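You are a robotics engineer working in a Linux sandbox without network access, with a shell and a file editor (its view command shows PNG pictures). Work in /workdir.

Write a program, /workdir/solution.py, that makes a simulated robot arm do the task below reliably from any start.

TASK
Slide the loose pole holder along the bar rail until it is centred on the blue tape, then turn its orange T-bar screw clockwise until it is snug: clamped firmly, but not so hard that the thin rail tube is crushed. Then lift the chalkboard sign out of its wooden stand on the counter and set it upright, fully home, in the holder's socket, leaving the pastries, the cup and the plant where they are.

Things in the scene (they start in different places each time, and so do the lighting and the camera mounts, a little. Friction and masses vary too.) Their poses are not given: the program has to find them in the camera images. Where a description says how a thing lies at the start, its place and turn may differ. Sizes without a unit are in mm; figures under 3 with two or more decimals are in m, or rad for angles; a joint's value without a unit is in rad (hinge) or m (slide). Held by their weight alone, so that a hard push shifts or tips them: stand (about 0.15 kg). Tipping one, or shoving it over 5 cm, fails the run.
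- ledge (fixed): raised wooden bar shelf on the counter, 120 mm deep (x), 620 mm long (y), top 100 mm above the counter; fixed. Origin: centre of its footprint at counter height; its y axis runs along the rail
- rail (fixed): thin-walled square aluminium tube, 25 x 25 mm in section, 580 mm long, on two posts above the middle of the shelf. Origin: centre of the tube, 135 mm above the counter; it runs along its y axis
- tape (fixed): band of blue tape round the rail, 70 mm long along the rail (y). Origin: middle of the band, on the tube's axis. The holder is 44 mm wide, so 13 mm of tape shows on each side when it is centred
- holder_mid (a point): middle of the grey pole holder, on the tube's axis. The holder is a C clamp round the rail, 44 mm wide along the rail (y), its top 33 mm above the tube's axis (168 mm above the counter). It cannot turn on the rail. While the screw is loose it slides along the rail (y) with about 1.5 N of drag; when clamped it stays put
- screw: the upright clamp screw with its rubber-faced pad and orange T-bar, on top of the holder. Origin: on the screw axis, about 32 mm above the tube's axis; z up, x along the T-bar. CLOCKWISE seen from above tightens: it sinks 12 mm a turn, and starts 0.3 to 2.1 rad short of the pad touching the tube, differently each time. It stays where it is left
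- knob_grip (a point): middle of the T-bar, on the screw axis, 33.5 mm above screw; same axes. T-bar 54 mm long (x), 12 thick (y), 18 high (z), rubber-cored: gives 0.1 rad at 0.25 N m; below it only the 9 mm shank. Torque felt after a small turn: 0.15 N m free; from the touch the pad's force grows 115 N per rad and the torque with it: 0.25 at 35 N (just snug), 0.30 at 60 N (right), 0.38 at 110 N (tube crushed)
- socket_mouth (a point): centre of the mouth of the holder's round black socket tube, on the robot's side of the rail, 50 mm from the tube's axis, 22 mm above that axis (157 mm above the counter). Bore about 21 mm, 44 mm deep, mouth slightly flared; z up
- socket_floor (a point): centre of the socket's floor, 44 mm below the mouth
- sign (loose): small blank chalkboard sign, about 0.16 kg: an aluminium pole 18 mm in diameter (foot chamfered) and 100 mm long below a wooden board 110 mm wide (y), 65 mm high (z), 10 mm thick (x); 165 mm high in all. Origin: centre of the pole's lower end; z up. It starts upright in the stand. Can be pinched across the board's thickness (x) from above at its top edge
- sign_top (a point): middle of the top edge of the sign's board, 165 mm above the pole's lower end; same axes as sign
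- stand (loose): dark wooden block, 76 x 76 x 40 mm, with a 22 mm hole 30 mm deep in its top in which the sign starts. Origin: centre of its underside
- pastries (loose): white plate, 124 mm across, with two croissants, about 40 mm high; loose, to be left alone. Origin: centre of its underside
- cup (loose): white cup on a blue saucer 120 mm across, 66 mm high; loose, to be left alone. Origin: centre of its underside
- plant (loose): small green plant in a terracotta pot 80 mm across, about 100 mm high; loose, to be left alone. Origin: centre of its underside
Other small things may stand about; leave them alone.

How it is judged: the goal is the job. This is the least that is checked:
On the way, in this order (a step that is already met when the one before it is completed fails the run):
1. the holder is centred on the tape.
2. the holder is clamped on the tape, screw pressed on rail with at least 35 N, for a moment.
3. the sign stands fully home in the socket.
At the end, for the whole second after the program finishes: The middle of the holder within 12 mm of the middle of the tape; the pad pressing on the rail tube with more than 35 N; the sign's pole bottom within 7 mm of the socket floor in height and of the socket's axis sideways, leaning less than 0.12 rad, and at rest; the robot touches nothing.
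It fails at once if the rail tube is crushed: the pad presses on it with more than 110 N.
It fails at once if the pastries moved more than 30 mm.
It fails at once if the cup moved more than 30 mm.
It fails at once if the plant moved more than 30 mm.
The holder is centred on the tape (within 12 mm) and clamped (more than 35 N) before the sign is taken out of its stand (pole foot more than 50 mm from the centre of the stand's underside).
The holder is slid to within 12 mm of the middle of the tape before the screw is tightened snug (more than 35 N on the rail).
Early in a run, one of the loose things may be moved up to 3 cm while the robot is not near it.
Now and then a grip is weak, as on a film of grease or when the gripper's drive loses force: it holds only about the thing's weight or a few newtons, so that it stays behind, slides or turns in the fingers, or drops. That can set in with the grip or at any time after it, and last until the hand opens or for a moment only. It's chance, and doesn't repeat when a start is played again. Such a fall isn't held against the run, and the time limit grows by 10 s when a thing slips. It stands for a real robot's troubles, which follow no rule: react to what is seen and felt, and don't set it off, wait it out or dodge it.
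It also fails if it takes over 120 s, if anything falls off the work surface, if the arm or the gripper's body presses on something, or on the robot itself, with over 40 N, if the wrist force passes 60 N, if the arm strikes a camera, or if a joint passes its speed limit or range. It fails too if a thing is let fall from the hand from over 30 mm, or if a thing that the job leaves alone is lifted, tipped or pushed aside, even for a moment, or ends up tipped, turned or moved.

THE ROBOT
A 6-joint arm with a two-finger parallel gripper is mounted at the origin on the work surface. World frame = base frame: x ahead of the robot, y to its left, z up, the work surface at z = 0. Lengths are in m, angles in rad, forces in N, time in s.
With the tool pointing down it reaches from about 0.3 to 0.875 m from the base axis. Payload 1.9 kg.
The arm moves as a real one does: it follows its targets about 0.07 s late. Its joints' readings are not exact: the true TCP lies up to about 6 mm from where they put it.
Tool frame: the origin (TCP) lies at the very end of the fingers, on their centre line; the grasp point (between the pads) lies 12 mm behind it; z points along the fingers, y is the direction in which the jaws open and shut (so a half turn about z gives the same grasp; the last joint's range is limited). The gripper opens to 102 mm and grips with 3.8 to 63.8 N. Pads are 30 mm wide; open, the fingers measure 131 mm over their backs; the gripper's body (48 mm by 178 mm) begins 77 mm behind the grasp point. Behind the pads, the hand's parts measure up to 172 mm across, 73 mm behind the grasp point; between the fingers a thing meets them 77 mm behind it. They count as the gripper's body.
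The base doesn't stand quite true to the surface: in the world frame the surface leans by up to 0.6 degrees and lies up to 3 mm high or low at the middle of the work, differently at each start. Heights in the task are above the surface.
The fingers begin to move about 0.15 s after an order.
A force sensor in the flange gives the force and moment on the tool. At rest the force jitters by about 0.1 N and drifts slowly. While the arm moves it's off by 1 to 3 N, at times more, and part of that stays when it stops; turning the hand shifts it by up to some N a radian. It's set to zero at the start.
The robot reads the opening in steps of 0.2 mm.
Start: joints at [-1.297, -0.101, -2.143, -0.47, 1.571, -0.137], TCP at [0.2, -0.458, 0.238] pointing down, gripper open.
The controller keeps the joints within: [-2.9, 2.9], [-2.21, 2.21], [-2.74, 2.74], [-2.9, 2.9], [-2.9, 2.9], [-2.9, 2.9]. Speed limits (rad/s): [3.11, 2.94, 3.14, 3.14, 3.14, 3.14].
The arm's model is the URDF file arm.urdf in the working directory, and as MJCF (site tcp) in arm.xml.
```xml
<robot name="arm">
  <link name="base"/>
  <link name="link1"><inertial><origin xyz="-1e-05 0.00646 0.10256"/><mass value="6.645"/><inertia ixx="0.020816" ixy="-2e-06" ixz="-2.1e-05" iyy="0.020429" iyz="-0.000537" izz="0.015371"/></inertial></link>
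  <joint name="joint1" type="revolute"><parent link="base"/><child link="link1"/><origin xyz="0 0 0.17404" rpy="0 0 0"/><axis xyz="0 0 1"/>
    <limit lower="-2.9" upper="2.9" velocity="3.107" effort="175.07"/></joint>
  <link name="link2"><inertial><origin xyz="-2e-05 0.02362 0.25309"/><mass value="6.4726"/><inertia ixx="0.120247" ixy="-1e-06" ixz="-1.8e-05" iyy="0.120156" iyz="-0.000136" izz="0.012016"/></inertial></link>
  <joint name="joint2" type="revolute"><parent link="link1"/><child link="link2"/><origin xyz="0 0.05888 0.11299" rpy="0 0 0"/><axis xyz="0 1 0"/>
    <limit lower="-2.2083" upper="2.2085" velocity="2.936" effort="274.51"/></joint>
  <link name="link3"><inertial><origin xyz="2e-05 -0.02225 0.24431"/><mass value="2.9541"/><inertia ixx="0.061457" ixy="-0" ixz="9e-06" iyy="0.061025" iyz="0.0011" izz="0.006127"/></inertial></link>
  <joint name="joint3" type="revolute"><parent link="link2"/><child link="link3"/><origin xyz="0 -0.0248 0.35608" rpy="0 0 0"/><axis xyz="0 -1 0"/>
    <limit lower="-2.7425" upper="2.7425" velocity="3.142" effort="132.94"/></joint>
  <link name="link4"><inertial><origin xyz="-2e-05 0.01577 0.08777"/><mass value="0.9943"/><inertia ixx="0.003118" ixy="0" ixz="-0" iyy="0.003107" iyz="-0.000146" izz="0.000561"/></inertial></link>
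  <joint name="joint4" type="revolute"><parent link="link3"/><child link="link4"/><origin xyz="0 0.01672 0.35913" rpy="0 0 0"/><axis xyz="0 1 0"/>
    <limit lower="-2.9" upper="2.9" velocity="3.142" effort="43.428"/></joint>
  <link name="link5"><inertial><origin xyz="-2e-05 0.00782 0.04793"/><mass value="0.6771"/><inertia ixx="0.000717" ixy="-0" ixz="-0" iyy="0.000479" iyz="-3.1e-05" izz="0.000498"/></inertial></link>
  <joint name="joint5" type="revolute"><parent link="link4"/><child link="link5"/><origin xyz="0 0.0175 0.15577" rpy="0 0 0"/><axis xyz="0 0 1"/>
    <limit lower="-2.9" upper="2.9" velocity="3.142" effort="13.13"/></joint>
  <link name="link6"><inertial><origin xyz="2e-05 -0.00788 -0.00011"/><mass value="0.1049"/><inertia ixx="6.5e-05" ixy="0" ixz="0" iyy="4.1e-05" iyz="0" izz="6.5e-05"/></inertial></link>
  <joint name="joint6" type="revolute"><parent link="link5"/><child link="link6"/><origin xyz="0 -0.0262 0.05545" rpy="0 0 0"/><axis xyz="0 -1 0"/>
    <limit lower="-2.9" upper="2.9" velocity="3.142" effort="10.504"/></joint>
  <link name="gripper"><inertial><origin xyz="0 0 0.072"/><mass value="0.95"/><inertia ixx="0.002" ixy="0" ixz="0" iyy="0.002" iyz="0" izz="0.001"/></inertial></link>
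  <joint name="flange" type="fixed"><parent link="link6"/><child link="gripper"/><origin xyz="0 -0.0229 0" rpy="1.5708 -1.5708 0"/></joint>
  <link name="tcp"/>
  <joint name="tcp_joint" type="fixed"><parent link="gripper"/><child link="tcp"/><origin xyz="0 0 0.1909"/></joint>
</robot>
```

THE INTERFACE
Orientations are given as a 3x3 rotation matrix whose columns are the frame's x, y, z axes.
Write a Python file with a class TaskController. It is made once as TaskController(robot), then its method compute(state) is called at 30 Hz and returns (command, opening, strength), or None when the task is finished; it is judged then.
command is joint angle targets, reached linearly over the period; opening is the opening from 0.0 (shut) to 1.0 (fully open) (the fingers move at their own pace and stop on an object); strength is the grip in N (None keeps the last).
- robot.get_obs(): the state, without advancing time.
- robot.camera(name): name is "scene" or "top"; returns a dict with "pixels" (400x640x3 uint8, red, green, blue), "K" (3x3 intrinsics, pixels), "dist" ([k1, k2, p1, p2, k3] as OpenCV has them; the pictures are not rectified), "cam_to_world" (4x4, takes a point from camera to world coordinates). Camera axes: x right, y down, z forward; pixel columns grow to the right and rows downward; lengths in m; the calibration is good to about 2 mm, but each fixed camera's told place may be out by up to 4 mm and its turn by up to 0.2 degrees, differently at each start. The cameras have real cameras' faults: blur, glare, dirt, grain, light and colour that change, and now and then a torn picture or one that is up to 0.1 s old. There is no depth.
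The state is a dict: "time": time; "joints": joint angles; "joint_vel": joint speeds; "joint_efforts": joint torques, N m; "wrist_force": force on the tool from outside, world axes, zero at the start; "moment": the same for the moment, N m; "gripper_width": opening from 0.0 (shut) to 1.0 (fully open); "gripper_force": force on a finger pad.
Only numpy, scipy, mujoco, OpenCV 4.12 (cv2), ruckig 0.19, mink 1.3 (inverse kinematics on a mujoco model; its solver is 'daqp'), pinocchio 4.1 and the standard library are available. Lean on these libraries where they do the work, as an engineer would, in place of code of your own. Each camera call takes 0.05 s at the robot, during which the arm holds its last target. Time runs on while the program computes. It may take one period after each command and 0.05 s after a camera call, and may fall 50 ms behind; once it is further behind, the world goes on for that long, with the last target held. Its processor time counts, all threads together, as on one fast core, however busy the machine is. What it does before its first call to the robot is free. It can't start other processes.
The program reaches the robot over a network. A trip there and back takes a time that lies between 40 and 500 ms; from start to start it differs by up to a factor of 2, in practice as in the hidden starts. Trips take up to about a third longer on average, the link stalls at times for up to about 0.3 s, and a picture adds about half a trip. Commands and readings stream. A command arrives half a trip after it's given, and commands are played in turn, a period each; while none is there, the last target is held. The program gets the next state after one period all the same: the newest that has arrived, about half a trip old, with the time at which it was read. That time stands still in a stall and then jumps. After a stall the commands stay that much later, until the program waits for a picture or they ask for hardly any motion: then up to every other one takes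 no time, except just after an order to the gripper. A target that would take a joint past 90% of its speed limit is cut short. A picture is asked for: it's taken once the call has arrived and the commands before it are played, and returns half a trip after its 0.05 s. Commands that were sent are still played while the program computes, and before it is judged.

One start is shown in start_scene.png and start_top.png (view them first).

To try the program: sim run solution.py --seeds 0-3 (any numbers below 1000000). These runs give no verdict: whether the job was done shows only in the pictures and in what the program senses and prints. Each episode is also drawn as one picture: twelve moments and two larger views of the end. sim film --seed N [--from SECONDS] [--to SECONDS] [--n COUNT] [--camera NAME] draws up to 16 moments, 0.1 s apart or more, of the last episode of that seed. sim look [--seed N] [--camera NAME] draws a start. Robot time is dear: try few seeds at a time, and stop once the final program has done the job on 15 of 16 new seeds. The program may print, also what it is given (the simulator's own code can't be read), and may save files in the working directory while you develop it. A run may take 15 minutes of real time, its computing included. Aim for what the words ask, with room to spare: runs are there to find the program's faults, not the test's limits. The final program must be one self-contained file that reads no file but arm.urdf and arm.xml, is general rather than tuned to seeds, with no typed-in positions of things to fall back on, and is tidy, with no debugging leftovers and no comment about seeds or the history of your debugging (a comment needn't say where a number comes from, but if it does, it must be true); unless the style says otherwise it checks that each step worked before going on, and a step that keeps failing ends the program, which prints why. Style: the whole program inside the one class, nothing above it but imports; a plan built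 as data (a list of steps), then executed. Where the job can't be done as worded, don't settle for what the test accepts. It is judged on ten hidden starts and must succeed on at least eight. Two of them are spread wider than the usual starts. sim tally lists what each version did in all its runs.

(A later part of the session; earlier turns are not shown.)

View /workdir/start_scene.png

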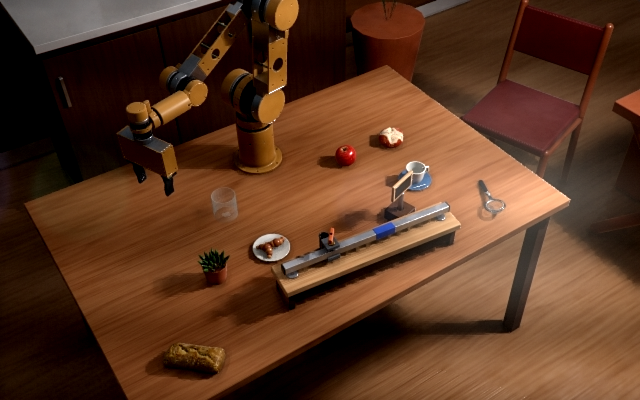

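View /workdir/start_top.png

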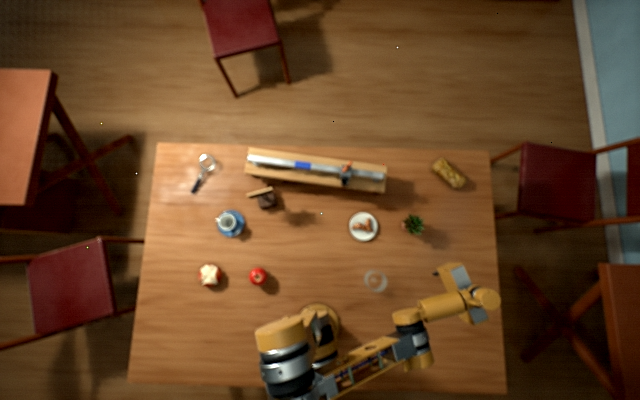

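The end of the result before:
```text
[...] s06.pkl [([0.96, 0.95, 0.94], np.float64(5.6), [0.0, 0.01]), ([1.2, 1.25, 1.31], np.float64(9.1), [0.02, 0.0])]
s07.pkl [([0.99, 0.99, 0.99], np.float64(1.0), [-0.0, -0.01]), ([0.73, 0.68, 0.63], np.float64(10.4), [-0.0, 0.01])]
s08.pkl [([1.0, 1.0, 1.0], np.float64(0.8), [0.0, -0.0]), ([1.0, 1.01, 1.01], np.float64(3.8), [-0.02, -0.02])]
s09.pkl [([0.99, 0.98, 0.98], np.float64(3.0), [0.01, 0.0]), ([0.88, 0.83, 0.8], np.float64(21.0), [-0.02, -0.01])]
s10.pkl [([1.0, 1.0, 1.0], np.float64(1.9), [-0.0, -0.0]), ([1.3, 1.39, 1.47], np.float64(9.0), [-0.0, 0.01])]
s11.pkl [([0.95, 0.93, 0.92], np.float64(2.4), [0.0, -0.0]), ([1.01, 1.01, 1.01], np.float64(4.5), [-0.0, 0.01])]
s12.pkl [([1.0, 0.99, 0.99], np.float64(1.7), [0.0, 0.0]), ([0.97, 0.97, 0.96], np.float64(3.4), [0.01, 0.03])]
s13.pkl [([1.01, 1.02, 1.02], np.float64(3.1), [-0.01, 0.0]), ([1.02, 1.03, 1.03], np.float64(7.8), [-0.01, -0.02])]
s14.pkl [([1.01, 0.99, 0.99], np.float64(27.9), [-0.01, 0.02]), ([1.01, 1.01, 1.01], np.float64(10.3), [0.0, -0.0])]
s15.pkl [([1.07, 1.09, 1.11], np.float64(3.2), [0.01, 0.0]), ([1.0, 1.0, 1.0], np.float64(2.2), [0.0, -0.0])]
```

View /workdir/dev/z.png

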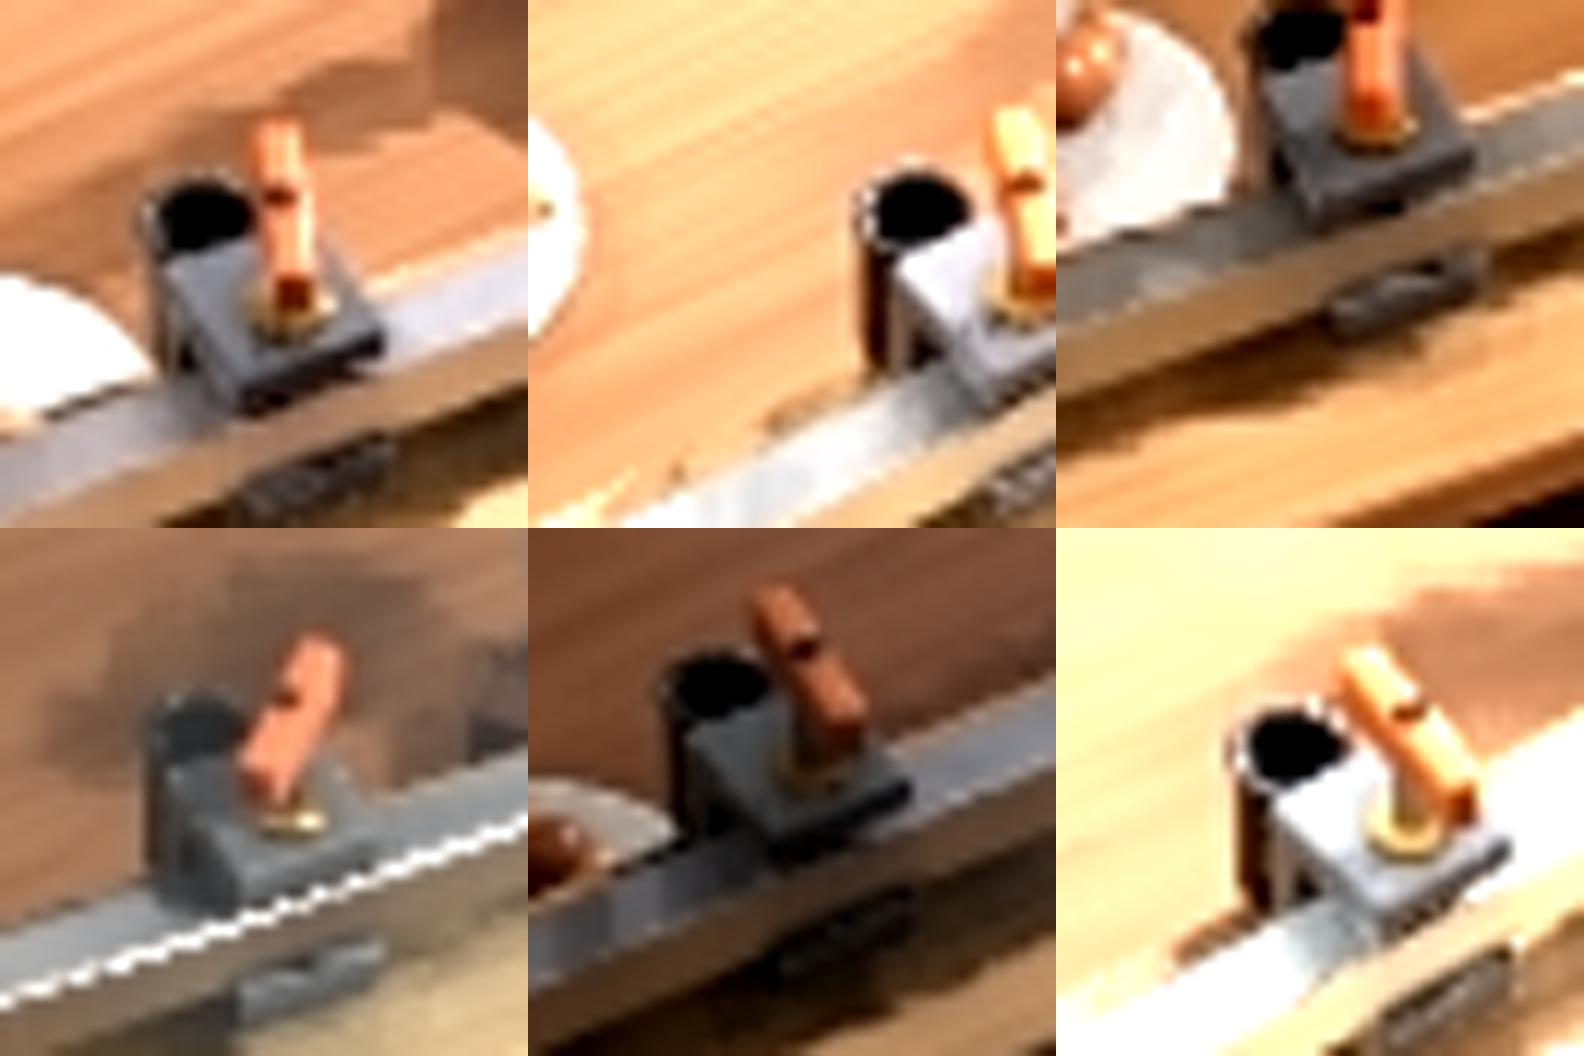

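```bash
cd /workdir; cat > dev/vis.py <<'E'
import cv2
import numpy as np
from scipy.spatial.transform import Rotation


class Vis:
    RAIL_Z = 0.135
    CAMERA_ERROR = {"top": 0.004, "scene": 0.007}
    BLUR = {"top": 1.0, "scene": 0.55}
    FINE = 5
    G = dict(x0=-0.032, x1=0.020, zt=0.023, xw=-0.022, zb0=-0.024, zb1=-0.014, xb=0.02, ro=0.017, ri=0.013, rn=0.011, zs=-0.026, zbar=0.0655, bl=0.054, bw=0.012,
             sw=0.098, sh=0.053, bt=0.010)

    # ------------------------------------------------------------------ pictures

    @staticmethod
    def merge(name, shots):
        """One view from several pictures: their exposure is evened out, and torn parts are outvoted."""
        stack = np.array([s["pixels"] for s in shots], np.float32)
        level = stack[:, ::4, ::4].mean(axis=(1, 2), keepdims=True) + 1
        stack *= level.mean(axis=0) / level
        image = stack.mean(axis=0)
        if len(shots) == 3:
            a, b, c = stack
            middle = np.maximum(np.minimum(a, b), np.minimum(np.maximum(a, b), c))
            torn = np.abs(cv2.blur(image - middle, (5, 5))).max(axis=2) > 6
            image[torn] = middle[torn]
        pose = np.array(shots[0]["cam_to_world"])
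        return {"name": name, "image": image, "K": np.array(shots[0]["K"]), "dist": np.array(shots[0]["dist"]),
                "R": pose[:3, :3], "eye": pose[:3, 3]}

    @staticmethod
    def project(view, points):
        p = (np.asarray(points) - view["eye"]) @ view["R"]
        x, y = p[..., 0] / p[..., 2], p[..., 1] / p[..., 2]
        k1, k2, p1, p2, k3 = view["dist"]
        r2 = x * x + y * y
        radial = 1 + r2 * (k1 + r2 * (k2 + r2 * k3))
        u = x * radial + 2 * p1 * x * y + p2 * (r2 + 2 * x * x)
        v = y * radial + 2 * p2 * x * y + p1 * (r2 + 2 * y * y)
        K = view["K"]
        return np.stack([K[0, 0] * u + K[0, 2], K[1, 1] * v + K[1, 2]], axis=-1)

    def sample(self, view, image, points):
        """The image's values at a 2D array of world points."""
        uv = self.project(view, points).astype(np.float32)
        return cv2.remap(image, uv, None, cv2.INTER_LINEAR, borderMode=cv2.BORDER_REPLICATE)

    @staticmethod
    def grid(xs, ys, z):
        x, y = np.meshgrid(xs, ys, indexing="ij")
        return np.stack([x, y, np.full_like(x, z)], axis=-1)

    @staticmethod
    def turn(yaw):
        c, s = np.cos(yaw), np.sin(yaw)
        return np.array([[c, -s, 0], [s, c, 0], [0, 0, 1]])

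    @staticmethod
    def shift(p, view):
        """Where this camera sees things, less where they are."""
        return np.array([p.get("dx " + view["name"], 0.0), p.get("dy " + view["name"], 0.0), 0.0])

    # ------------------------------------------------------------------ models of the things

    @staticmethod
    def box(x0, x1, y0, y1, z0, z1):
        """A prism: its outline, anticlockwise, at the bottom and at the top."""
        return np.array([[[x0, y0, z], [x1, y0, z], [x1, y1, z], [x0, y1, z]] for z in (z0, z1)])

    @staticmethod
    def cylinder(x, radius, z0, z1):
        a = np.arange(12) * np.pi / 6
        ring = np.stack([x + 1.02 * radius * np.cos(a), 1.02 * radius * np.sin(a)], axis=1)
        return np.array([np.c_[ring, np.full(12, z)] for z in (z0, z1)])

    def rail_model(self, p, view):
        """Shelf, rail, tape and holder as (name, prism), in the order in which they hide each other."""
        G = self.G
        R = self.turn(p["yaw"])
        origin = np.array([p["x"], p["y"], self.RAIL_Z]) + self.shift(p, view)
        h, w = 0.0125, 0.022
        cuts = np.linspace(*p["span"], 9)
        shelf = [("shelf", self.box(-0.06, 0.06, a, b, -0.035, -0.035)) for a, b in zip(cuts, cuts[1:])]
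        cuts = np.r_[np.linspace(cuts[0], -0.035, 5), np.linspace(0.035, cuts[-1], 5)]
        rail = [("tape" if i == 4 else "rail", self.box(-h, h, cuts[i], cuts[i + 1], -h, h)) for i in range(9)]
        if (view["eye"] - origin) @ R[:, 1] < 0:
            rail.reverse()
        at = np.array([0, p["holder"], 0])
        jaw = [("holder", self.box(G["x0"], G["xb"], -w, w, G["zb0"], G["zb1"]) + at)]
        back = [("holder", self.box(G["x0"], G["xw"], -w, w, G["zb1"], G["zt"]) + at)]
        top = [("holder", self.box(G["x0"], G["x1"], -w, w, G["zt"], 0.033) + at)]
        socket = [("socket", self.cylinder(-0.05, G["ro"], G["zs"], 0.022) + at),
                  ("bore", self.cylinder(-0.05, G["ri"], 0.022, 0.022) + at)]
        bar = self.box(-G["bl"]/2, G["bl"]/2, -G["bw"]/2, G["bw"]/2, -0.009, 0.009) @ self.turn(p["bar"]).T + [0, 0, G["zbar"] - p.get("sunk", 0.0)]
        screw = [("nut", self.cylinder(0, G["rn"], 0.033, 0.036) + at),
                 ("shank", self.cylinder(0, 0.0045, 0.036, 0.055) + at), ("bar", bar + at)]
        if (view["eye"] - origin) @ R[:, 0] > 0:
            parts = shelf + socket + jaw + back + rail + top + screw
        else:
            parts = shelf + jaw + rail + back + top + socket + screw
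        return [(name, prism @ R.T + origin) for name, prism in parts]

    def sign_pose(self, p):
        """The middle of the sign's board, and its axes."""
        R = self.turn(p["yaw"]) @ Rotation.from_rotvec([p["roll"], p["pitch"], 0]).as_matrix()
        return np.array([p["x"], p["y"], p["z"]]), R

    def sign_model(self, p, view):
        G = self.G
        middle, R = self.sign_pose(p)
        middle = middle + self.shift(p, view)
        side = G["bt"]/2 * np.sign((view["eye"] - middle) @ R[:, 0])
        parts = [("pole", self.cylinder(0, 0.009, -0.1025 if "stand yaw" in p else -0.1325, -0.0325)),
                 ("board", self.box(-G["bt"]/2, G["bt"]/2, -0.055, 0.055, -0.0325, 0.0325)),
                 ("slate", self.box(side, side, -G["sw"]/2, G["sw"]/2, -G["sh"]/2, G["sh"]/2))]
        parts = [(name, prism @ R.T + middle) for name, prism in parts]
        if "stand yaw" in p:
            base = middle - 0.1175 * R[:, 2] + [p["stand x"], p["stand y"], -0.025]
            stand = self.box(-0.038, 0.038, -0.038, 0.038, 0, 0.04) @ self.turn(p["stand yaw"]).T
            parts.insert(0, ("stand", stand + base))
        return parts

    # ------------------------------------------------------------------ fitting a model to the pictures

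    def draw(self, view, parts, corner, size, fine):
        """Picture of face numbers, `fine` times finer than the camera's; 0 is the background."""
        labels = np.zeros((size[1] * fine, size[0] * fine), np.uint8)
        uv = self.project(view, np.concatenate([prism.reshape(-1, 3) for _, prism in parts]))
        uv = np.round(((uv - corner + 0.5) * fine - 0.5) * 16).astype(np.int32)
        names, start = ["background"], 0
        for name, prism in parts:
            n = prism.shape[1]
            ring = uv[start:start + 2 * n].tolist()
            start += 2 * n
            faces = [(i * 4 // n, [ring[i], ring[(i + 1) % n], ring[n + (i + 1) % n], ring[n + i]]) for i in range(n)]
            for number, face in faces + [(4, ring[n:]), (4, ring[n - 1::-1])]:
                a, b, c = face[0], face[len(face) // 3], face[2 * len(face) // 3 + (len(face) == 4)]
                if (b[0] - a[0]) * (c[1] - a[1]) < (b[1] - a[1]) * (c[0] - a[0]):
                    cv2.fillConvexPoly(labels, np.array(face, np.int32), len(names) + number, cv2.LINE_8, 4)
            names += [name] * 5
        return labels, np.array(names)

    def window(self, view, parts, names, hidden):
        """The pixels on and around the named parts, but for those behind the `hidden` ones."""
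        parts = [part for part in parts if part[0] in names]
        uv = self.project(view, np.concatenate([prism.reshape(-1, 3) for _, prism in parts]))
        corner = np.clip(uv.min(axis=0).astype(int) - 6, 0, np.array(view["image"].shape[1::-1]) - 16)
        size = np.clip(uv.max(axis=0).astype(int) + 8, corner + 16, view["image"].shape[1::-1]) - corner
        disc = cv2.getStructuringElement(cv2.MORPH_ELLIPSE, (7, 7))
        mask = cv2.dilate(self.draw(view, parts, corner, size, 1)[0], disc) > 0
        if hidden:
            mask &= cv2.dilate(self.draw(view, hidden, corner, size, 1)[0], np.ones((3, 3))) == 0
        v, u = np.nonzero(mask)
        cell = 9.0
        nodes = np.unique(np.concatenate([np.c_[u // cell + i, v // cell + j] for i in (0, 1) for j in (0, 1)]), axis=0)
        smooth = np.maximum(0, 1 - np.abs(u[:, None] / cell - nodes[:, 0])) * np.maximum(0, 1 - np.abs(v[:, None] / cell - nodes[:, 1]))
        return {"view": view, "corner": corner, "size": size, "mask": mask, "smooth": smooth.astype(np.float32),
                "seen": view["image"][v + corner[1], u + corner[0]], "weight": np.ones(len(u), np.float32)}

    def cover(self, win, labels, used):
        """Each face's share in each of the window's pixels."""
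        (w, h), fine = win["size"], self.FINE
        if "pixel" not in win:
            win["pixel"] = ((np.arange(h * fine) // fine)[:, None] * w + np.arange(w * fine) // fine).ravel()
        index = np.zeros(256, int)
        index[used] = np.arange(len(used))
        share = np.bincount(win["pixel"] * len(used) + index[labels.ravel()], minlength=w * h * len(used))
        share = share.reshape(h, w, -1).astype(np.float32) / fine ** 2
        return self.blur(win, share)

    def blur(self, win, image):
        return cv2.GaussianBlur(image, (5, 5), self.BLUR[win["view"]["name"]]).reshape(image.shape)[win["mask"]]

    def paint(self, win, parts):
        """Solves for the faces' colours and a smooth background that explain the window best."""
        labels, names = self.draw(win["view"], parts, win["corner"], win["size"], self.FINE)
        used = np.flatnonzero(np.bincount(np.r_[0, labels.ravel()]))
        share = self.cover(win, labels, used)
        A = np.c_[share[:, 1:], share[:, :1] * win["smooth"]]
        Aw = A * win["weight"][:, None]
        mean = win["seen"].mean(axis=0)
        solver = np.linalg.inv(Aw.T @ A + 0.02 * np.eye(A.shape[1])).astype(np.float32)
        colours = solver @ (Aw.T @ (win["seen"] - mean))
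        palette = np.zeros((256, 3), np.float32)
        palette[used[1:]] = colours[:len(used) - 1]
        return {"A": A, "Aw": Aw, "solver": solver, "palette": palette, "share": share, "names": names[used],
                "behind": win["smooth"] @ colours[len(used) - 1:], "error": win["seen"] - mean - A @ colours}

    def slope(self, win, painted, before, after):
        """How the window's pixels change from one state of the model to another."""
        a, b = (self.draw(win["view"], parts, win["corner"], win["size"], self.FINE)[0].ravel() for parts in (before, after))
        where = np.flatnonzero(a != b)
        a, b, (w, h) = a[where], b[where], win["size"]
        change = np.c_[painted["palette"][b] - painted["palette"][a], (b == 0) * 1.0 - (a == 0)]
        image = np.stack([np.bincount(win["pixel"][where], c, w * h) for c in change.T], axis=1)
        image = self.blur(win, image.reshape(h, w, 4).astype(np.float32) / self.FINE ** 2)
        return image[:, :3] + image[:, 3:] * painted["behind"]

    def fit(self, views, model, start, spread, names, rounds=6, hidden=None, prior=None):
        """Robust Gauss-Newton fit of the parameters in `spread`, which also says how far each may be from
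        `prior`. Returns the parameters, their standard errors, and the painted windows."""
        p, prior, keys = dict(start), prior or start, list(spread)
        sigma = np.array([spread[k] for k in keys])
        for i in range(rounds):
            if i in (0, 3):
                wins = [self.window(v, model(p, v), names, hidden and hidden(v)) for v in views]
                wins = [win for win in wins if len(win["seen"]) > 20]
            H = np.diag(sigma ** -2.0)
            g = np.array([prior[k] - p[k] for k in keys]) / sigma ** 2
            for win in wins:
                view = win["view"]
                painted = win["painted"] = self.paint(win, model(p, view))
                size = np.sqrt((painted["error"] ** 2).mean(axis=1))
                noise = 1.5 * np.median(size) + 2.0
                J = np.zeros((len(size), 3, len(keys)), np.float32)
                for j, k in enumerate(keys):
                    if k[:3] not in ("dx ", "dy ") or k[3:] == view["name"]:
                        d = self.STEPS.get(k, 0.0012)
                        J[..., j] = self.slope(win, painted, model({**p, k: p[k] - d}, view), model({**p, k: p[k] + d}, view)) / (2 * d)
                J = J.reshape(len(size), -1)
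                J -= painted["A"] @ (painted["solver"] @ (painted["Aw"].T @ J))
                Jw = (J * win["weight"][:, None]).reshape(-1, len(keys)) / (8 * noise ** 2)
                H += Jw.T @ J.reshape(-1, len(keys))
                g += Jw.T @ painted["error"].ravel()
                win["weight"] = 1 / (1 + (size / (2 * noise)) ** 2)
            step = 1.3 * np.linalg.solve(H, g)
            for k, d in zip(keys, step):
                limit = 3 * self.STEPS.get(k, 0.0012)
                p[k] += float(np.clip(d, -limit, limit))
        return p, dict(zip(keys, np.sqrt(np.diag(np.linalg.inv(H))))), wins

    STEPS = {"yaw": 0.015, "bar": 0.07, "roll": 0.02, "pitch": 0.02, "stand yaw": 0.04}

    def scan(self, views, model, options, names, hidden=None):
        """The one of several parameter sets that explains the pictures best."""
        cost = np.zeros(len(options))
        for view in views:
            win = self.window(view, [part for p in options for part in model(p, view) if part[0] in names][:50], names, hidden and hidden(view))
            if len(win["seen"]) > 20:
                cost += [np.log((self.paint(win, model(p, view))["error"] ** 2).mean() + 4) for p in options]
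        return options[int(np.argmin(cost))]

    # ------------------------------------------------------------------ finding the things

    @staticmethod
    def peaks(score, count, radius):
        score = score.copy()
        found = []
        for _ in range(count):
            at = np.unravel_index(np.argmax(score), score.shape)
            found.append(at)
            score[tuple(slice(max(0, i - radius), i + radius + 1) for i in at)] = -np.inf
        return found

    @staticmethod
    def patch(image, yaw, x0, x1, y0, y1, cell):
        """Mean of a map over a turned rectangle, for every place of the rectangle's origin."""
        n = int(np.hypot(max(abs(x0), abs(x1)), max(abs(y0), abs(y1))) / cell) + 1
        x, y = np.mgrid[-n:n + 1, -n:n + 1] * cell
        a, b = x * np.cos(yaw) + y * np.sin(yaw), y * np.cos(yaw) - x * np.sin(yaw)
        kernel = np.clip(np.minimum(a - x0, x1 - a) / cell + 0.5, 0, 1) * np.clip(np.minimum(b - y0, y1 - b) / cell + 0.5, 0, 1)
        return cv2.filter2D(image, -1, (kernel / kernel.sum()).astype(np.float32), borderType=cv2.BORDER_REPLICATE)

    def find_tape(self, views):
        """Rough pose of the rail: a blue band of the tape's size that has long straight edges running through it."""
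        cell = 0.004
        area = self.grid(np.arange(0.3, 0.95, cell), np.arange(-0.6, 0.6, cell), self.RAIL_Z + 0.006)
        maps = []
        for view in views:
            r, g, b = cv2.split(self.sample(view, cv2.GaussianBlur(view["image"], (3, 3), 0.7), area))
            blue = np.maximum(0, (b - 0.7 * r - 0.3 * g) / (b + r + 20))
            best = np.zeros_like(blue)
            for yaw in np.arange(-0.9, 0.91, 0.3):
                around = [self.patch(blue, yaw, *edges, cell) for edges in
                          ((0.024, 0.04, -0.03, 0.03), (-0.04, -0.024, -0.03, 0.03), (-0.01, 0.01, 0.044, 0.06), (-0.01, 0.01, -0.06, -0.044))]
                halves = np.minimum(self.patch(blue, yaw, -0.011, 0.011, -0.033, 0, cell), self.patch(blue, yaw, -0.011, 0.011, 0, 0.033, cell))
                best = np.maximum(best, halves - np.max(around, axis=0))
            maps.append(np.sqrt(best))
        total = sum(cv2.dilate(m, np.ones((5, 5))) + 0.2 * m for m in maps)
        yaws = np.arange(-1.0, 1.0, 0.02)
        strip = self.grid(np.arange(-0.08, 0.08, 0.003), np.arange(-0.2, 0.2, 0.01), 0.0)
        found = []
        for i, j in self.peaks(total, 4, 10):
            lines = np.zeros(len(yaws))
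            for view in views:
                image = self.sample(view, view["image"], np.concatenate([strip @ self.turn(a).T + area[i, j] for a in yaws]))
                edges = np.diff(image.reshape(len(yaws), *strip.shape), axis=1)
                edges /= np.linalg.norm(edges, axis=3, keepdims=True) + 8
                lines += (edges.mean(axis=2) ** 2).sum(axis=2).mean(axis=1)
            found.append((total[i, j] * lines.max(), i, j, yaws[np.argmax(lines)]))
        self.dbg = [round(float(f[0]), 3) for f in found]
        _, i, j, yaw = max(found)
        p = {"x": area[i, j, 0], "y": area[i, j, 1], "yaw": yaw}
        for view, m in zip(views, maps):
            near = np.where(np.linalg.norm(area - area[i, j], axis=2) < 0.014, m, 0)
            d = area[np.unravel_index(np.argmax(near), m.shape)] - area[i, j] if near.max() > 0.15 else np.zeros(3)
            p["dx " + view["name"]], p["dy " + view["name"]] = d[:2]
        return p

    def find_holder(self, views, p):
        """Rough place of the holder: where the dark socket and the grey body interrupt the rail."""
        along = np.arange(-0.45, 0.45, 0.003)
        R = self.turn(p["yaw"])
        total = np.zeros(len(along))
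        for view in views:
            origin = np.array([p["x"], p["y"], self.RAIL_Z]) + self.shift(p, view)

            def line(x0, x1, z, width):
                image = self.sample(view, view["image"], self.grid(np.linspace(x0, x1, 5), along, z) @ R.T + origin)
                return cv2.blur(image.mean(axis=0), (1, width))

            def dip(values, gap):
                return np.minimum(np.roll(values, gap), np.roll(values, -gap)) - values

            mouth = np.log(line(-0.058, -0.046, 0.022, 5)[:, 0] + 15)
            body = np.log(line(-0.03, -0.016, 0.033, 11)[:, 0] + 15)
            score = np.sqrt(np.maximum(0, dip(mouth, 10)) * (np.maximum(0, dip(body, 14)) + 0.1))
            total += cv2.dilate(score[:, None], np.ones((3, 1)))[:, 0] + 0.2 * score
        pk = self.peaks(total, 3, 10)
        self.dbg2 = [(round(float(along[i]), 3), round(float(total[i]), 2)) for i, in pk]
        return along[pk[0][0]]

    HOLDER_PARTS = ("holder", "socket", "bar")

    def see_rail(self, views):
        p = self.find_tape(views)
        s = self.find_holder(views, p)
        p.update(holder=s, bar=0.0, span=(min(s, 0) - 0.15, max(s, 0) + 0.15))
        shifts = {f"d{a} {v['name']}": self.CAMERA_ERROR[v["name"]] for v in views for a in "xy"}
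        prior = {**p, **{k: 0.0 for k in shifts}}
        spread = {"x": 0.02, "y": 0.02, "yaw": 0.1, "holder": 0.02, **shifts}
        names = self.HOLDER_PARTS + ("tape",)
        p = self.fit(views, self.rail_model, p, spread, names, 3, prior=prior)[0]
        p = self.scan(views, self.rail_model, [{**p, "bar": a} for a in np.arange(-6, 6) * np.pi / 12], ("bar",))
        return self.fit(views, self.rail_model, p, {**spread, "bar": 1.0}, names, 5, prior={**prior, "bar": p["bar"]})
E
cat > dev/tv.py <<'E'
import sys,glob,pickle,time,cv2,numpy as np
sys.path.insert(0,'dev'); cv2.setNumThreads(1)
from vis import Vis
V=Vis()
def load(f):
    d=pickle.load(open(f,'rb'))
    return [V.merge(n,[c for c in d if c['name']==n]) for n in ('scene','top')]
def overlay(V,view,parts,c,w,h,f=7):
    u=V.project(view,c).astype(int)-[w,h]
    im=cv2.resize(np.clip(view['image'][u[1]:u[1]+2*h,u[0]:u[0]+2*w,::-1],0,255).astype(np.uint8),None,fx=f,fy=f,interpolation=cv2.INTER_CUBIC)
    if im.mean()<70: im=cv2.convertScaleAbs(im,alpha=2)
    l=V.draw(view,parts,u,(2*w,2*h),f)[0]
    e=(l!=np.roll(l,1,0))|(l!=np.roll(l,1,1)); im[e]=im[e]//2+np.array([0,127,0],np.uint8)
    return im
if __name__=='__main__':
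    ims=[];res={}
    for f in sorted(glob.glob('dev/starts/*')):
        vs=load(f); t=time.process_time()
        p,e,w=V.see_rail(vs); res[f]=p
        print(f[-7:-4],'%.2fs'%(time.process_time()-t),V.dbg,V.dbg2,'\n   ',' '.join('%s=%.1f(%.1f)'%(k,p[k]*1e3,e[k]*1e3) for k in e))
        c=np.array([p['x'],p['y'],.15])+V.turn(p['yaw'])@[-.01,p['holder'],0]
        ims.append(np.hstack([overlay(V,v,V.rail_model(p,v),c,w,22) for v,w in zip(vs,(19,14))]))
    pickle.dump(res,open('dev/rails.pkl','wb'))
    while len(ims)%4: ims.append(ims[0]*0)
    cv2.imwrite('dev/z.png',np.vstack([np.hstack(ims[i:i+4]) for i in range(0,len(ims),4)]))
E
OMP_NUM_THREADS=1 OPENBLAS_NUM_THREADS=1 python3 dev/tv.py
```

View /workdir/dev/z.png

```text
s00 2.55s [0.446, 0.014, 0.01, 0.008] [(-0.15, 0.95), (-0.426, 0.64), (-0.042, 0.23)] 
    x=665.6(3.4) y=24.3(3.4) yaw=-138.1(2.5) holder=-146.8(0.5) dx scene=-11.5(3.4) dy scene=7.0(3.4) dx top=3.8(3.4) dy top=-2.4(3.4) bar=234.1(22.6)
s01 2.42s [0.32, 0.026, 0.021, 0.035] [(-0.156, 1.1), (0.441, 0.75), (0.054, 0.2)] 
    x=656.7(3.4) y=237.6(3.5) yaw=129.1(2.5) holder=-153.5(0.6) dx scene=3.9(3.4) dy scene=-6.1(3.5) dx top=-1.2(3.4) dy top=1.9(3.4) bar=-472.5(15.9)
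s02 2.41s [0.39, 0.025, 0.027, 0.02] [(-0.153, 0.92), (-0.255, 0.35), (-0.21, 0.25)] 
    x=633.4(3.4) y=93.1(3.5) yaw=-110.3(2.1) holder=-154.6(0.5) dx scene=-1.8(3.4) dy scene=6.0(3.4) dx top=0.5(3.4) dy top=-2.1(3.4) bar=-22.2(22.6)
s03 2.46s [0.502, 0.036, 0.023, 0.018] [(-0.21, 1.07), (-0.423, 0.8), (0.366, 0.25)] 
    x=692.4(3.4) y=111.2(3.5) yaw=21.5(1.6) holder=-211.0(0.5) dx scene=3.4(3.4) dy scene=-0.5(3.4) dx top=-1.3(3.4) dy top=0.1(3.4) bar=-500.6(22.1)
s04 2.60s [0.389, 0.03, 0.029, 0.029] [(-0.165, 1.54), (-0.441, 1.03), (-0.255, 0.43)] 
    x=622.1(3.4) y=41.4(3.4) yaw=-113.8(1.9) holder=-163.0(0.4) dx scene=-3.9(3.4) dy scene=3.4(3.4) dx top=1.2(3.4) dy top=-1.2(3.4) bar=-92.2(27.8)
s05 2.93s [0.395, 0.026, 0.044, 0.021] [(-0.129, 1.04), (0.345, 0.27), (-0.06, 0.19)] 
    x=627.1(3.4) y=159.8(3.5) yaw=-32.2(2.8) holder=-123.6(0.5) dx scene=3.1(3.4) dy scene=-2.9(3.5) dx top=-1.2(3.4) dy top=0.9(3.4) bar=-96.6(25.2)
s06 2.56s [0.299, 0.022, 0.019, 0.011] [(-0.252, 1.29), (-0.411, 0.38), (0.447, 0.27)] 
    x=624.8(3.4) y=65.6(3.5) yaw=-22.9(1.2) holder=-249.4(0.5) dx scene=0.8(3.4) dy scene=-2.7(3.5) dx top=-0.4(3.4) dy top=0.8(3.4) bar=-837.8(26.7)
s07 2.38s [0.535, 0.034, 0.061, 0.036] [(-0.231, 1.67), (-0.426, 1.03), (-0.063, 0.79)] 
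    x=541.5(3.4) y=170.1(3.4) yaw=-63.7(1.6) holder=-227.9(0.4) dx scene=-2.8(3.4) dy scene=5.8(3.4) dx top=1.0(3.4) dy top=-2.1(3.4) bar=-157.8(20.4)
s08 2.57s [0.311, 0.02, 0.021, 0.014] [(-0.18, 1.03), (0.03, 0.53), (-0.108, 0.13)] 
    x=685.0(3.4) y=67.7(3.5) yaw=59.8(1.7) holder=-179.5(0.5) dx scene=9.3(3.4) dy scene=-0.7(3.4) dx top=-3.1(3.4) dy top=0.2(3.4) bar=-109.4(22.7)
s09 2.62s [0.261, 0.024, 0.014, 0.019] [(-0.144, 0.71), (-0.207, 0.31), (0.033, 0.3)] 
    x=565.0(3.4) y=52.3(3.5) yaw=73.3(2.8) holder=-144.5(0.7) dx scene=2.6(3.4) dy scene=4.3(3.5) dx top=-1.1(3.4) dy top=-1.4(3.4) bar=117.9(25.5)
s10 2.49s [0.444, 0.03, 0.021, 0.022] [(-0.135, 0.99), (0.186, 0.91), (-0.45, 0.62)] 
    x=619.3(3.4) y=-38.4(3.5) yaw=-103.4(2.4) holder=-133.7(0.4) dx scene=6.1(3.4) dy scene=4.2(3.4) dx top=-2.2(3.4) dy top=-1.6(3.4) bar=-141.7(23.4)
s11 2.62s [0.251, 0.019, 0.016, 0.017] [(-0.231, 1.38), (0.048, 1.23), (-0.438, 0.84)] 
    x=513.7(3.4) y=50.3(3.5) yaw=-112.5(1.8) holder=-229.4(0.4) dx scene=3.2(3.4) dy scene=-2.9(3.4) dx top=-1.3(3.4) dy top=1.0(3.4) bar=-319.3(20.8)
s12 2.63s [0.148, 0.022, 0.021, 0.012] [(-0.276, 0.85), (0.114, 0.25), (-0.435, 0.24)] 
    x=679.5(3.4) y=184.7(3.5) yaw=-41.4(1.3) holder=-268.4(0.7) dx scene=4.6(3.4) dy scene=-2.7(3.5) dx top=-1.7(3.4) dy top=0.6(3.4) bar=-357.9(13.5)
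s13 2.45s [0.319, 0.023, 0.026, 0.024] [(-0.243, 1.21), (-0.438, 0.81), (0.297, 0.2)] 
    x=694.8(3.4) y=153.1(3.5) yaw=-80.2(2.0) holder=-238.7(0.5) dx scene=8.0(3.4) dy scene=-5.0(3.5) dx top=-2.8(3.4) dy top=1.5(3.4) bar=-704.8(32.3)
s14 2.43s [0.396, 0.021, 0.027, 0.015] [(-0.144, 0.92), (0.114, 0.55), (0.168, 0.28)] 
    x=670.0(3.4) y=20.6(3.5) yaw=88.5(2.5) holder=-146.8(0.6) dx scene=3.0(3.4) dy scene=2.7(3.5) dx top=-1.2(3.4) dy top=-0.9(3.4) bar=107.6(25.0)
s15 2.33s [0.461, 0.02, 0.045, 0.015] [(-0.156, 1.17), (0.129, 0.53), (0.372, 0.39)] 
    x=546.9(3.4) y=154.8(3.5) yaw=-79.7(3.3) holder=-147.2(0.7) dx scene=8.8(3.4) dy scene=-0.1(3.5) dx top=-3.1(3.4) dy top=-0.2(3.4) bar=-849.2(24.9)
```

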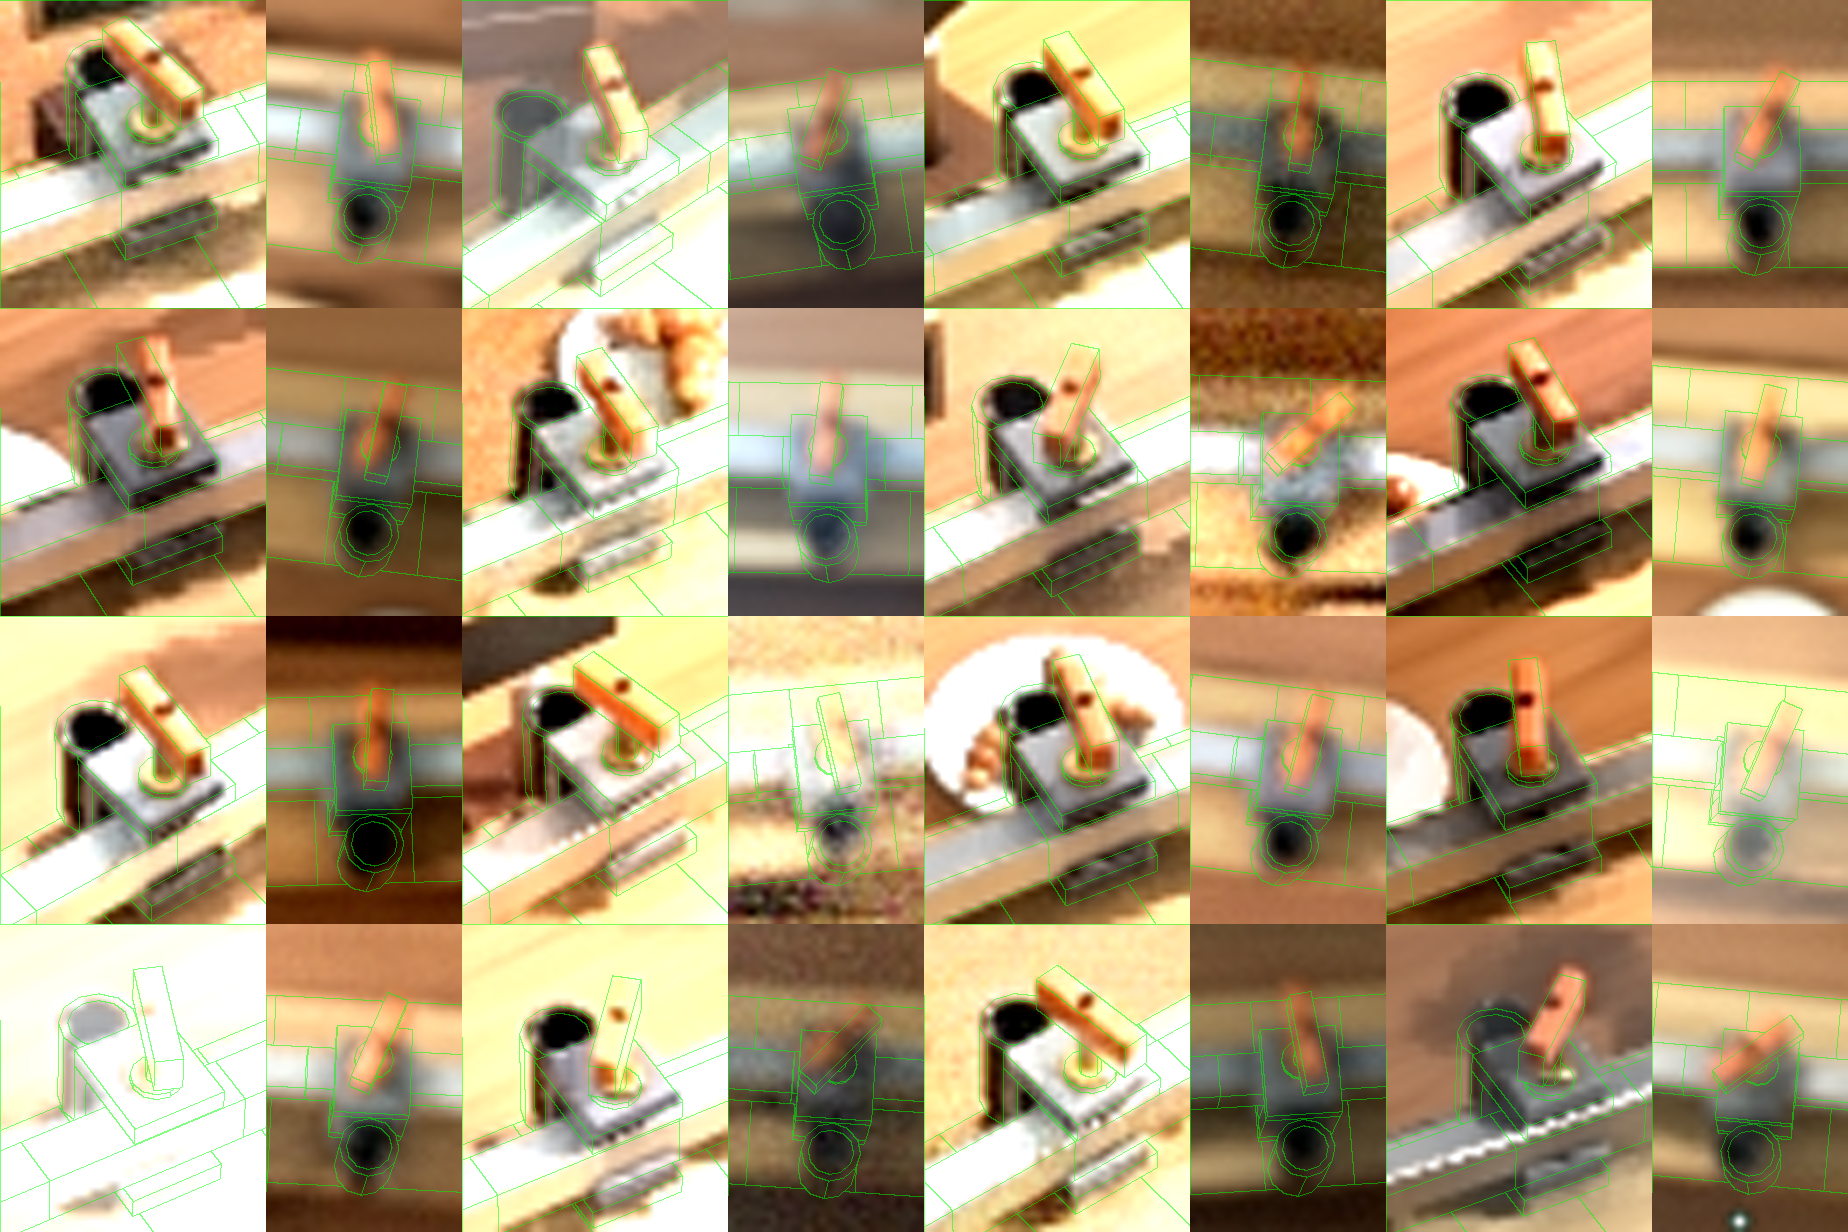

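```bash
cd /workdir; sed -i 's/        G = self.G$/        G = {k: p.get("G" + k, v) for k, v in self.G.items()}/' dev/vis.py
cat >> dev/vis.py <<'E'

    def find_signs(self, views, count):
        """Rough poses of an upright sign: a light frame round a dark slate, above a dark block."""
        cell = 0.004
        xs, ys = np.arange(0.2, 0.8, cell), np.arange(-0.6, 0.6, cell)
        yaws = np.arange(-9, 9) * np.pi / 18
        total = np.zeros((len(yaws), len(xs), len(ys)), np.float32)
        self.maps = []
        for view in views:
            light = np.log(cv2.GaussianBlur(view["image"], (3, 3), 0.5) @ np.float32([0.6, 0.4, 0]) + 20)
            level = {z: self.sample(view, light, self.grid(xs, ys, z)) for z in (0.04, 0.13, 0.155, 0.175)}
            block = self.patch(level[0.04], 0, -0.03, 0.03, -0.03, 0.03, cell)
            dark = np.clip(cv2.blur(level[0.04], (45, 45)) - block, 0, 0.5)
            look = self.grid(xs, ys, 0.14) - view["eye"]
            scores = []
            for yaw in yaws:
                facing = np.abs(look @ self.turn(yaw)[:, 0] / look[..., 2])
                edge, slate = [], []
                for y0, y1 in ((-0.05, -0.017), (-0.017, 0.017), (0.017, 0.05)):
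                    top = self.patch(level[0.175], yaw, -0.004, 0.004, y0, y1, cell)
                    beside = [self.patch(level[0.175], yaw, x - 0.003, x + 0.003, y0, y1, cell) for x in (-0.013, 0.013)]
                    edge.append(top - 0.7 * np.maximum(*beside) - 0.3 * np.minimum(*beside))
                    face = np.maximum(*(self.patch(level[z], yaw, -0.002, 0.002, 0.85 * y0, 0.85 * y1, cell) for z in (0.13, 0.155)))
                    slate.append(np.minimum(top, cv2.blur(level[0.155], (25, 25))) - face)
                edge = np.clip(np.min(edge, axis=0), 0, 0.5)
                slate = np.clip(np.min(slate, axis=0), 0, 0.8) * (facing > 0.25)
                scores.append(np.sqrt((edge + slate) * (dark + 0.05)))
                total[len(scores) - 1] += cv2.dilate(scores[-1], np.ones((3, 3))) + 0.2 * scores[-1]
            self.maps.append(np.max(scores, axis=0))
        best = total.max(axis=0)
        return [(float(best[i, j]), xs[i], ys[j], yaws[np.argmax(total[:, i, j])]) for i, j in self.peaks(best, count, 6)]
E
cat > dev/cal.py <<'E'
import sys; sys.path.insert(0,'dev')
from tv import *
R=pickle.load(open('dev/rails.pkl','rb'))
keys=['x0','x1','zt','xw','zb0','zb1','xb','ro','ri','rn','zs','zbar','bl','bw']
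out=[]
for f,p in R.items():
    vs=load(f)
    p={**p,**{'G'+k:V.G[k] for k in keys}}
    sp={'holder':.01,'bar':.5,'yaw':.05,**{'G'+k:.004 for k in keys},**{f'd{a} {n}':.01 for a in 'xy' for n in ('scene','top')}}
    q,e,w=V.fit(vs,V.rail_model,p,sp,('holder','socket','bar','tape','rail'),8)
    out.append([q['G'+k]*1e3 for k in keys])
out=np.array(out)
for k,o in zip(keys,out.T): print(k,V.G[k]*1e3,np.round(np.percentile(o,[20,50,80]),1))
E
cat > dev/ts.py <<'E'
import sys; sys.path.insert(0,'dev')
from tv import *
R=pickle.load(open('dev/rails.pkl','rb'))
for f,p in R.items():
    vs=load(f)
    vs=[{**v,'eye':v['eye']-V.shift(p,v)} for v in vs]
    t=time.process_time()
    c=V.find_signs(vs,3)
    print(f[-7:-4],'%.2f'%(time.process_time()-t),np.round(c,3).tolist())
    for v in vs: print('      ',v['name'],np.round(V.find_signs([v],3),3).tolist())
E
export OMP_NUM_THREADS=1 OPENBLAS_NUM_THREADS=1; python3 dev/cal.py & python3 dev/ts.py > dev/o.txt; wait; cat dev/o.txt
```

```text
x0 -32.0 [-32.1 -30.  -27.1]
x1 20.0 [13.3 15.4 16.2]
zt 23.0 [15.2 16.2 20.3]
xw -22.0 [-22.1 -20.4 -19. ]
zb0 -24.0 [-32.1 -29.3 -27.2]
zb1 -14.0 [-17.2 -12.3 -11.1]
xb 20.0 [12.8 15.3 17.8]
ro 17.0 [15.  16.  19.8]
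ri 13.0 [11.9 12.9 13.7]
rn 11.0 [10.9 11.8 13.6]
zs -26.0 [-31.  -26.3 -22.7]
zbar 65.5 [64.8 66.3 67.3]
bl 54.0 [52.5 54.4 56.3]
bw 12.0 [ 9.1 10.  11.3]
s00 7.32 [[0.882, 0.536, -0.068, -0.349], [0.546, 0.692, 0.012, -0.175], [0.464, 0.688, -0.148, -0.175]]
       scene [[0.504, 0.536, -0.068, -0.349], [0.464, 0.688, -0.148, -0.175], [0.406, 0.684, -0.176, 0.0]]
       top [[0.379, 0.536, -0.064, -0.349], [0.339, 0.692, 0.032, -0.175], [0.286, 0.688, 0.004, -0.175]]
s01 7.45 [[0.703, 0.436, 0.196, -0.349], [0.444, 0.444, 0.224, -0.349], [0.409, 0.56, 0.336, 0.175]]
       scene [[0.484, 0.44, 0.208, -0.349], [0.278, 0.5, 0.164, -0.349], [0.246, 0.436, 0.18, -0.175]]
       top [[0.34, 0.216, -0.52, -1.222], [0.318, 0.38, -0.36, 1.222], [0.317, 0.36, 0.38, 0.873]]
s02 7.37 [[1.175, 0.476, -0.056, 0.349], [0.669, 0.484, -0.084, 0.349], [0.56, 0.204, 0.4, -1.571]]
       scene [[0.7, 0.48, -0.06, 0.349], [0.41, 0.66, -0.088, 0.0], [0.34, 0.656, -0.124, 0.0]]
       top [[0.56, 0.204, 0.4, -1.571], [0.476, 0.476, -0.056, 0.349], [0.401, 0.392, 0.348, 1.222]]
s03 6.62 [[0.858, 0.496, 0.216, 0.175], [0.539, 0.732, -0.124, 0.0], [0.519, 0.548, 0.196, 0.175]]
       scene [[0.505, 0.548, 0.196, 0.175], [0.427, 0.736, -0.192, 0.0], [0.418, 0.536, 0.224, 0.349]]
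       top [[0.48, 0.492, 0.22, 0.175], [0.451, 0.2, 0.392, -1.571], [0.329, 0.616, 0.012, 0.0]]
s04 6.59 [[1.149, 0.428, 0.132, 0.175], [0.678, 0.42, 0.16, 0.175], [0.616, 0.648, 0.032, 0.0]]
       scene [[0.695, 0.424, 0.14, 0.175], [0.597, 0.644, -0.144, 0.0], [0.593, 0.628, -0.312, -0.175]]
       top [[0.572, 0.2, 0.4, -1.571], [0.468, 0.428, 0.132, 0.175], [0.373, 0.396, 0.348, 0.349]]
s05 6.60 [[1.106, 0.388, -0.26, 0.175], [0.497, 0.384, -0.232, 0.175], [0.469, 0.444, -0.28, 0.175]]
       scene [[0.799, 0.392, -0.264, 0.175], [0.443, 0.448, -0.284, 0.175], [0.408, 0.664, -0.224, 1.222]]
       top [[0.368, 0.384, -0.24, 0.175], [0.339, 0.56, 0.076, -0.175], [0.328, 0.564, 0.144, -0.175]]
s06 6.66 [[0.692, 0.516, -0.248, 0.0], [0.525, 0.74, 0.168, 0.0], [0.519, 0.688, 0.04, 0.0]]
       scene [[0.404, 0.496, -0.42, -0.349], [0.404, 0.688, 0.04, 0.0], [0.358, 0.66, -0.244, 0.0]]
       top [[0.465, 0.396, 0.304, -1.396], [0.427, 0.512, -0.252, 0.0], [0.394, 0.22, 0.396, -1.396]]
s07 7.09 [[0.99, 0.368, 0.24, 0.0], [0.674, 0.368, 0.268, 0.0], [0.554, 0.576, -0.276, 1.396]]
       scene [[0.624, 0.368, 0.248, 0.0], [0.554, 0.576, -0.276, 1.396], [0.546, 0.564, -0.172, 0.0]]
       top [[0.484, 0.2, 0.396, -1.571], [0.391, 0.368, 0.236, 0.0], [0.258, 0.508, -0.06, -1.396]]
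s08 7.39 [[0.797, 0.476, 0.196, -0.524], [0.579, 0.216, 0.396, -1.571], [0.519, 0.732, -0.132, 0.0]]
       scene [[0.5, 0.74, -0.148, 0.0], [0.441, 0.74, -0.188, 0.0], [0.429, 0.544, 0.16, -0.524]]
       top [[0.579, 0.216, 0.396, -1.571], [0.541, 0.472, 0.196, -0.524], [0.497, 0.4, 0.36, -1.222]]
s09 7.76 [[0.929, 0.464, -0.08, 0.0], [0.486, 0.46, -0.052, 0.0], [0.361, 0.64, -0.324, 1.396]]
       scene [[0.688, 0.46, -0.08, 0.0], [0.368, 0.456, -0.052, 0.0], [0.361, 0.64, -0.324, 1.396]]
       top [[0.343, 0.416, -0.404, -1.222], [0.262, 0.512, -0.06, 0.0], [0.246, 0.516, -0.088, 0.175]]
s10 6.70 [[0.571, 0.648, -0.052, 0.0], [0.508, 0.64, -0.204, 0.0], [0.483, 0.668, 0.076, 0.0]]
       scene [[0.506, 0.644, -0.2, 0.0], [0.483, 0.668, 0.076, 0.0], [0.478, 0.644, -0.272, 0.0]]
       top [[0.439, 0.208, 0.4, -1.571], [0.415, 0.464, 0.288, 0.873], [0.402, 0.492, 0.272, 0.873]]
s11 6.63 [[1.003, 0.364, 0.224, 0.0], [0.548, 0.52, -0.392, 1.396], [0.483, 0.528, -0.212, 0.0]]
       scene [[0.997, 0.364, 0.224, 0.0], [0.532, 0.52, -0.392, 1.396], [0.481, 0.448, 0.116, 0.349]]
       top [[0.2, 0.448, -0.428, -0.698], [0.154, 0.424, -0.208, 0.0], [0.139, 0.424, -0.244, 0.0]]
s12 6.64 [[0.581, 0.396, -0.184, 0.175], [0.491, 0.428, 0.364, 0.873], [0.379, 0.4, -0.212, 0.175]]
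       scene [[0.3, 0.404, -0.196, 0.175], [0.165, 0.46, -0.216, 0.175], [0.162, 0.704, -0.264, 1.396]]
       top [[0.491, 0.428, 0.364, 0.873], [0.369, 0.608, 0.276, 0.0], [0.325, 0.392, -0.176, 0.175]]
s13 6.57 [[0.847, 0.396, -0.32, 0.175], [0.541, 0.404, -0.348, 0.349], [0.536, 0.712, -0.104, 0.0]]
       scene [[0.546, 0.396, -0.324, 0.175], [0.37, 0.716, -0.104, 0.0], [0.31, 0.452, -0.34, 0.175]]
       top [[0.343, 0.396, -0.308, 0.175], [0.322, 0.2, 0.4, -1.571], [0.312, 0.436, -0.448, -1.047]]
s14 6.54 [[0.738, 0.516, 0.26, 0.0], [0.474, 0.516, 0.232, 0.175], [0.436, 0.592, 0.156, 0.0]]
       scene [[0.507, 0.516, 0.26, 0.175], [0.38, 0.752, -0.388, 1.396], [0.295, 0.52, 0.232, 0.349]]
       top [[0.432, 0.62, -0.296, 0.0], [0.401, 0.608, -0.02, 0.0], [0.391, 0.612, -0.084, 0.0]]
s15 6.57 [[0.803, 0.432, 0.204, 0.349], [0.598, 0.424, 0.232, 0.349], [0.51, 0.568, 0.0, 0.0]]
       scene [[0.53, 0.428, 0.212, 0.349], [0.486, 0.552, -0.256, 1.396], [0.435, 0.592, 0.256, -0.175]]
       top [[0.356, 0.436, 0.196, 0.175], [0.315, 0.416, -0.392, -1.571], [0.31, 0.36, 0.368, 1.396]]
```

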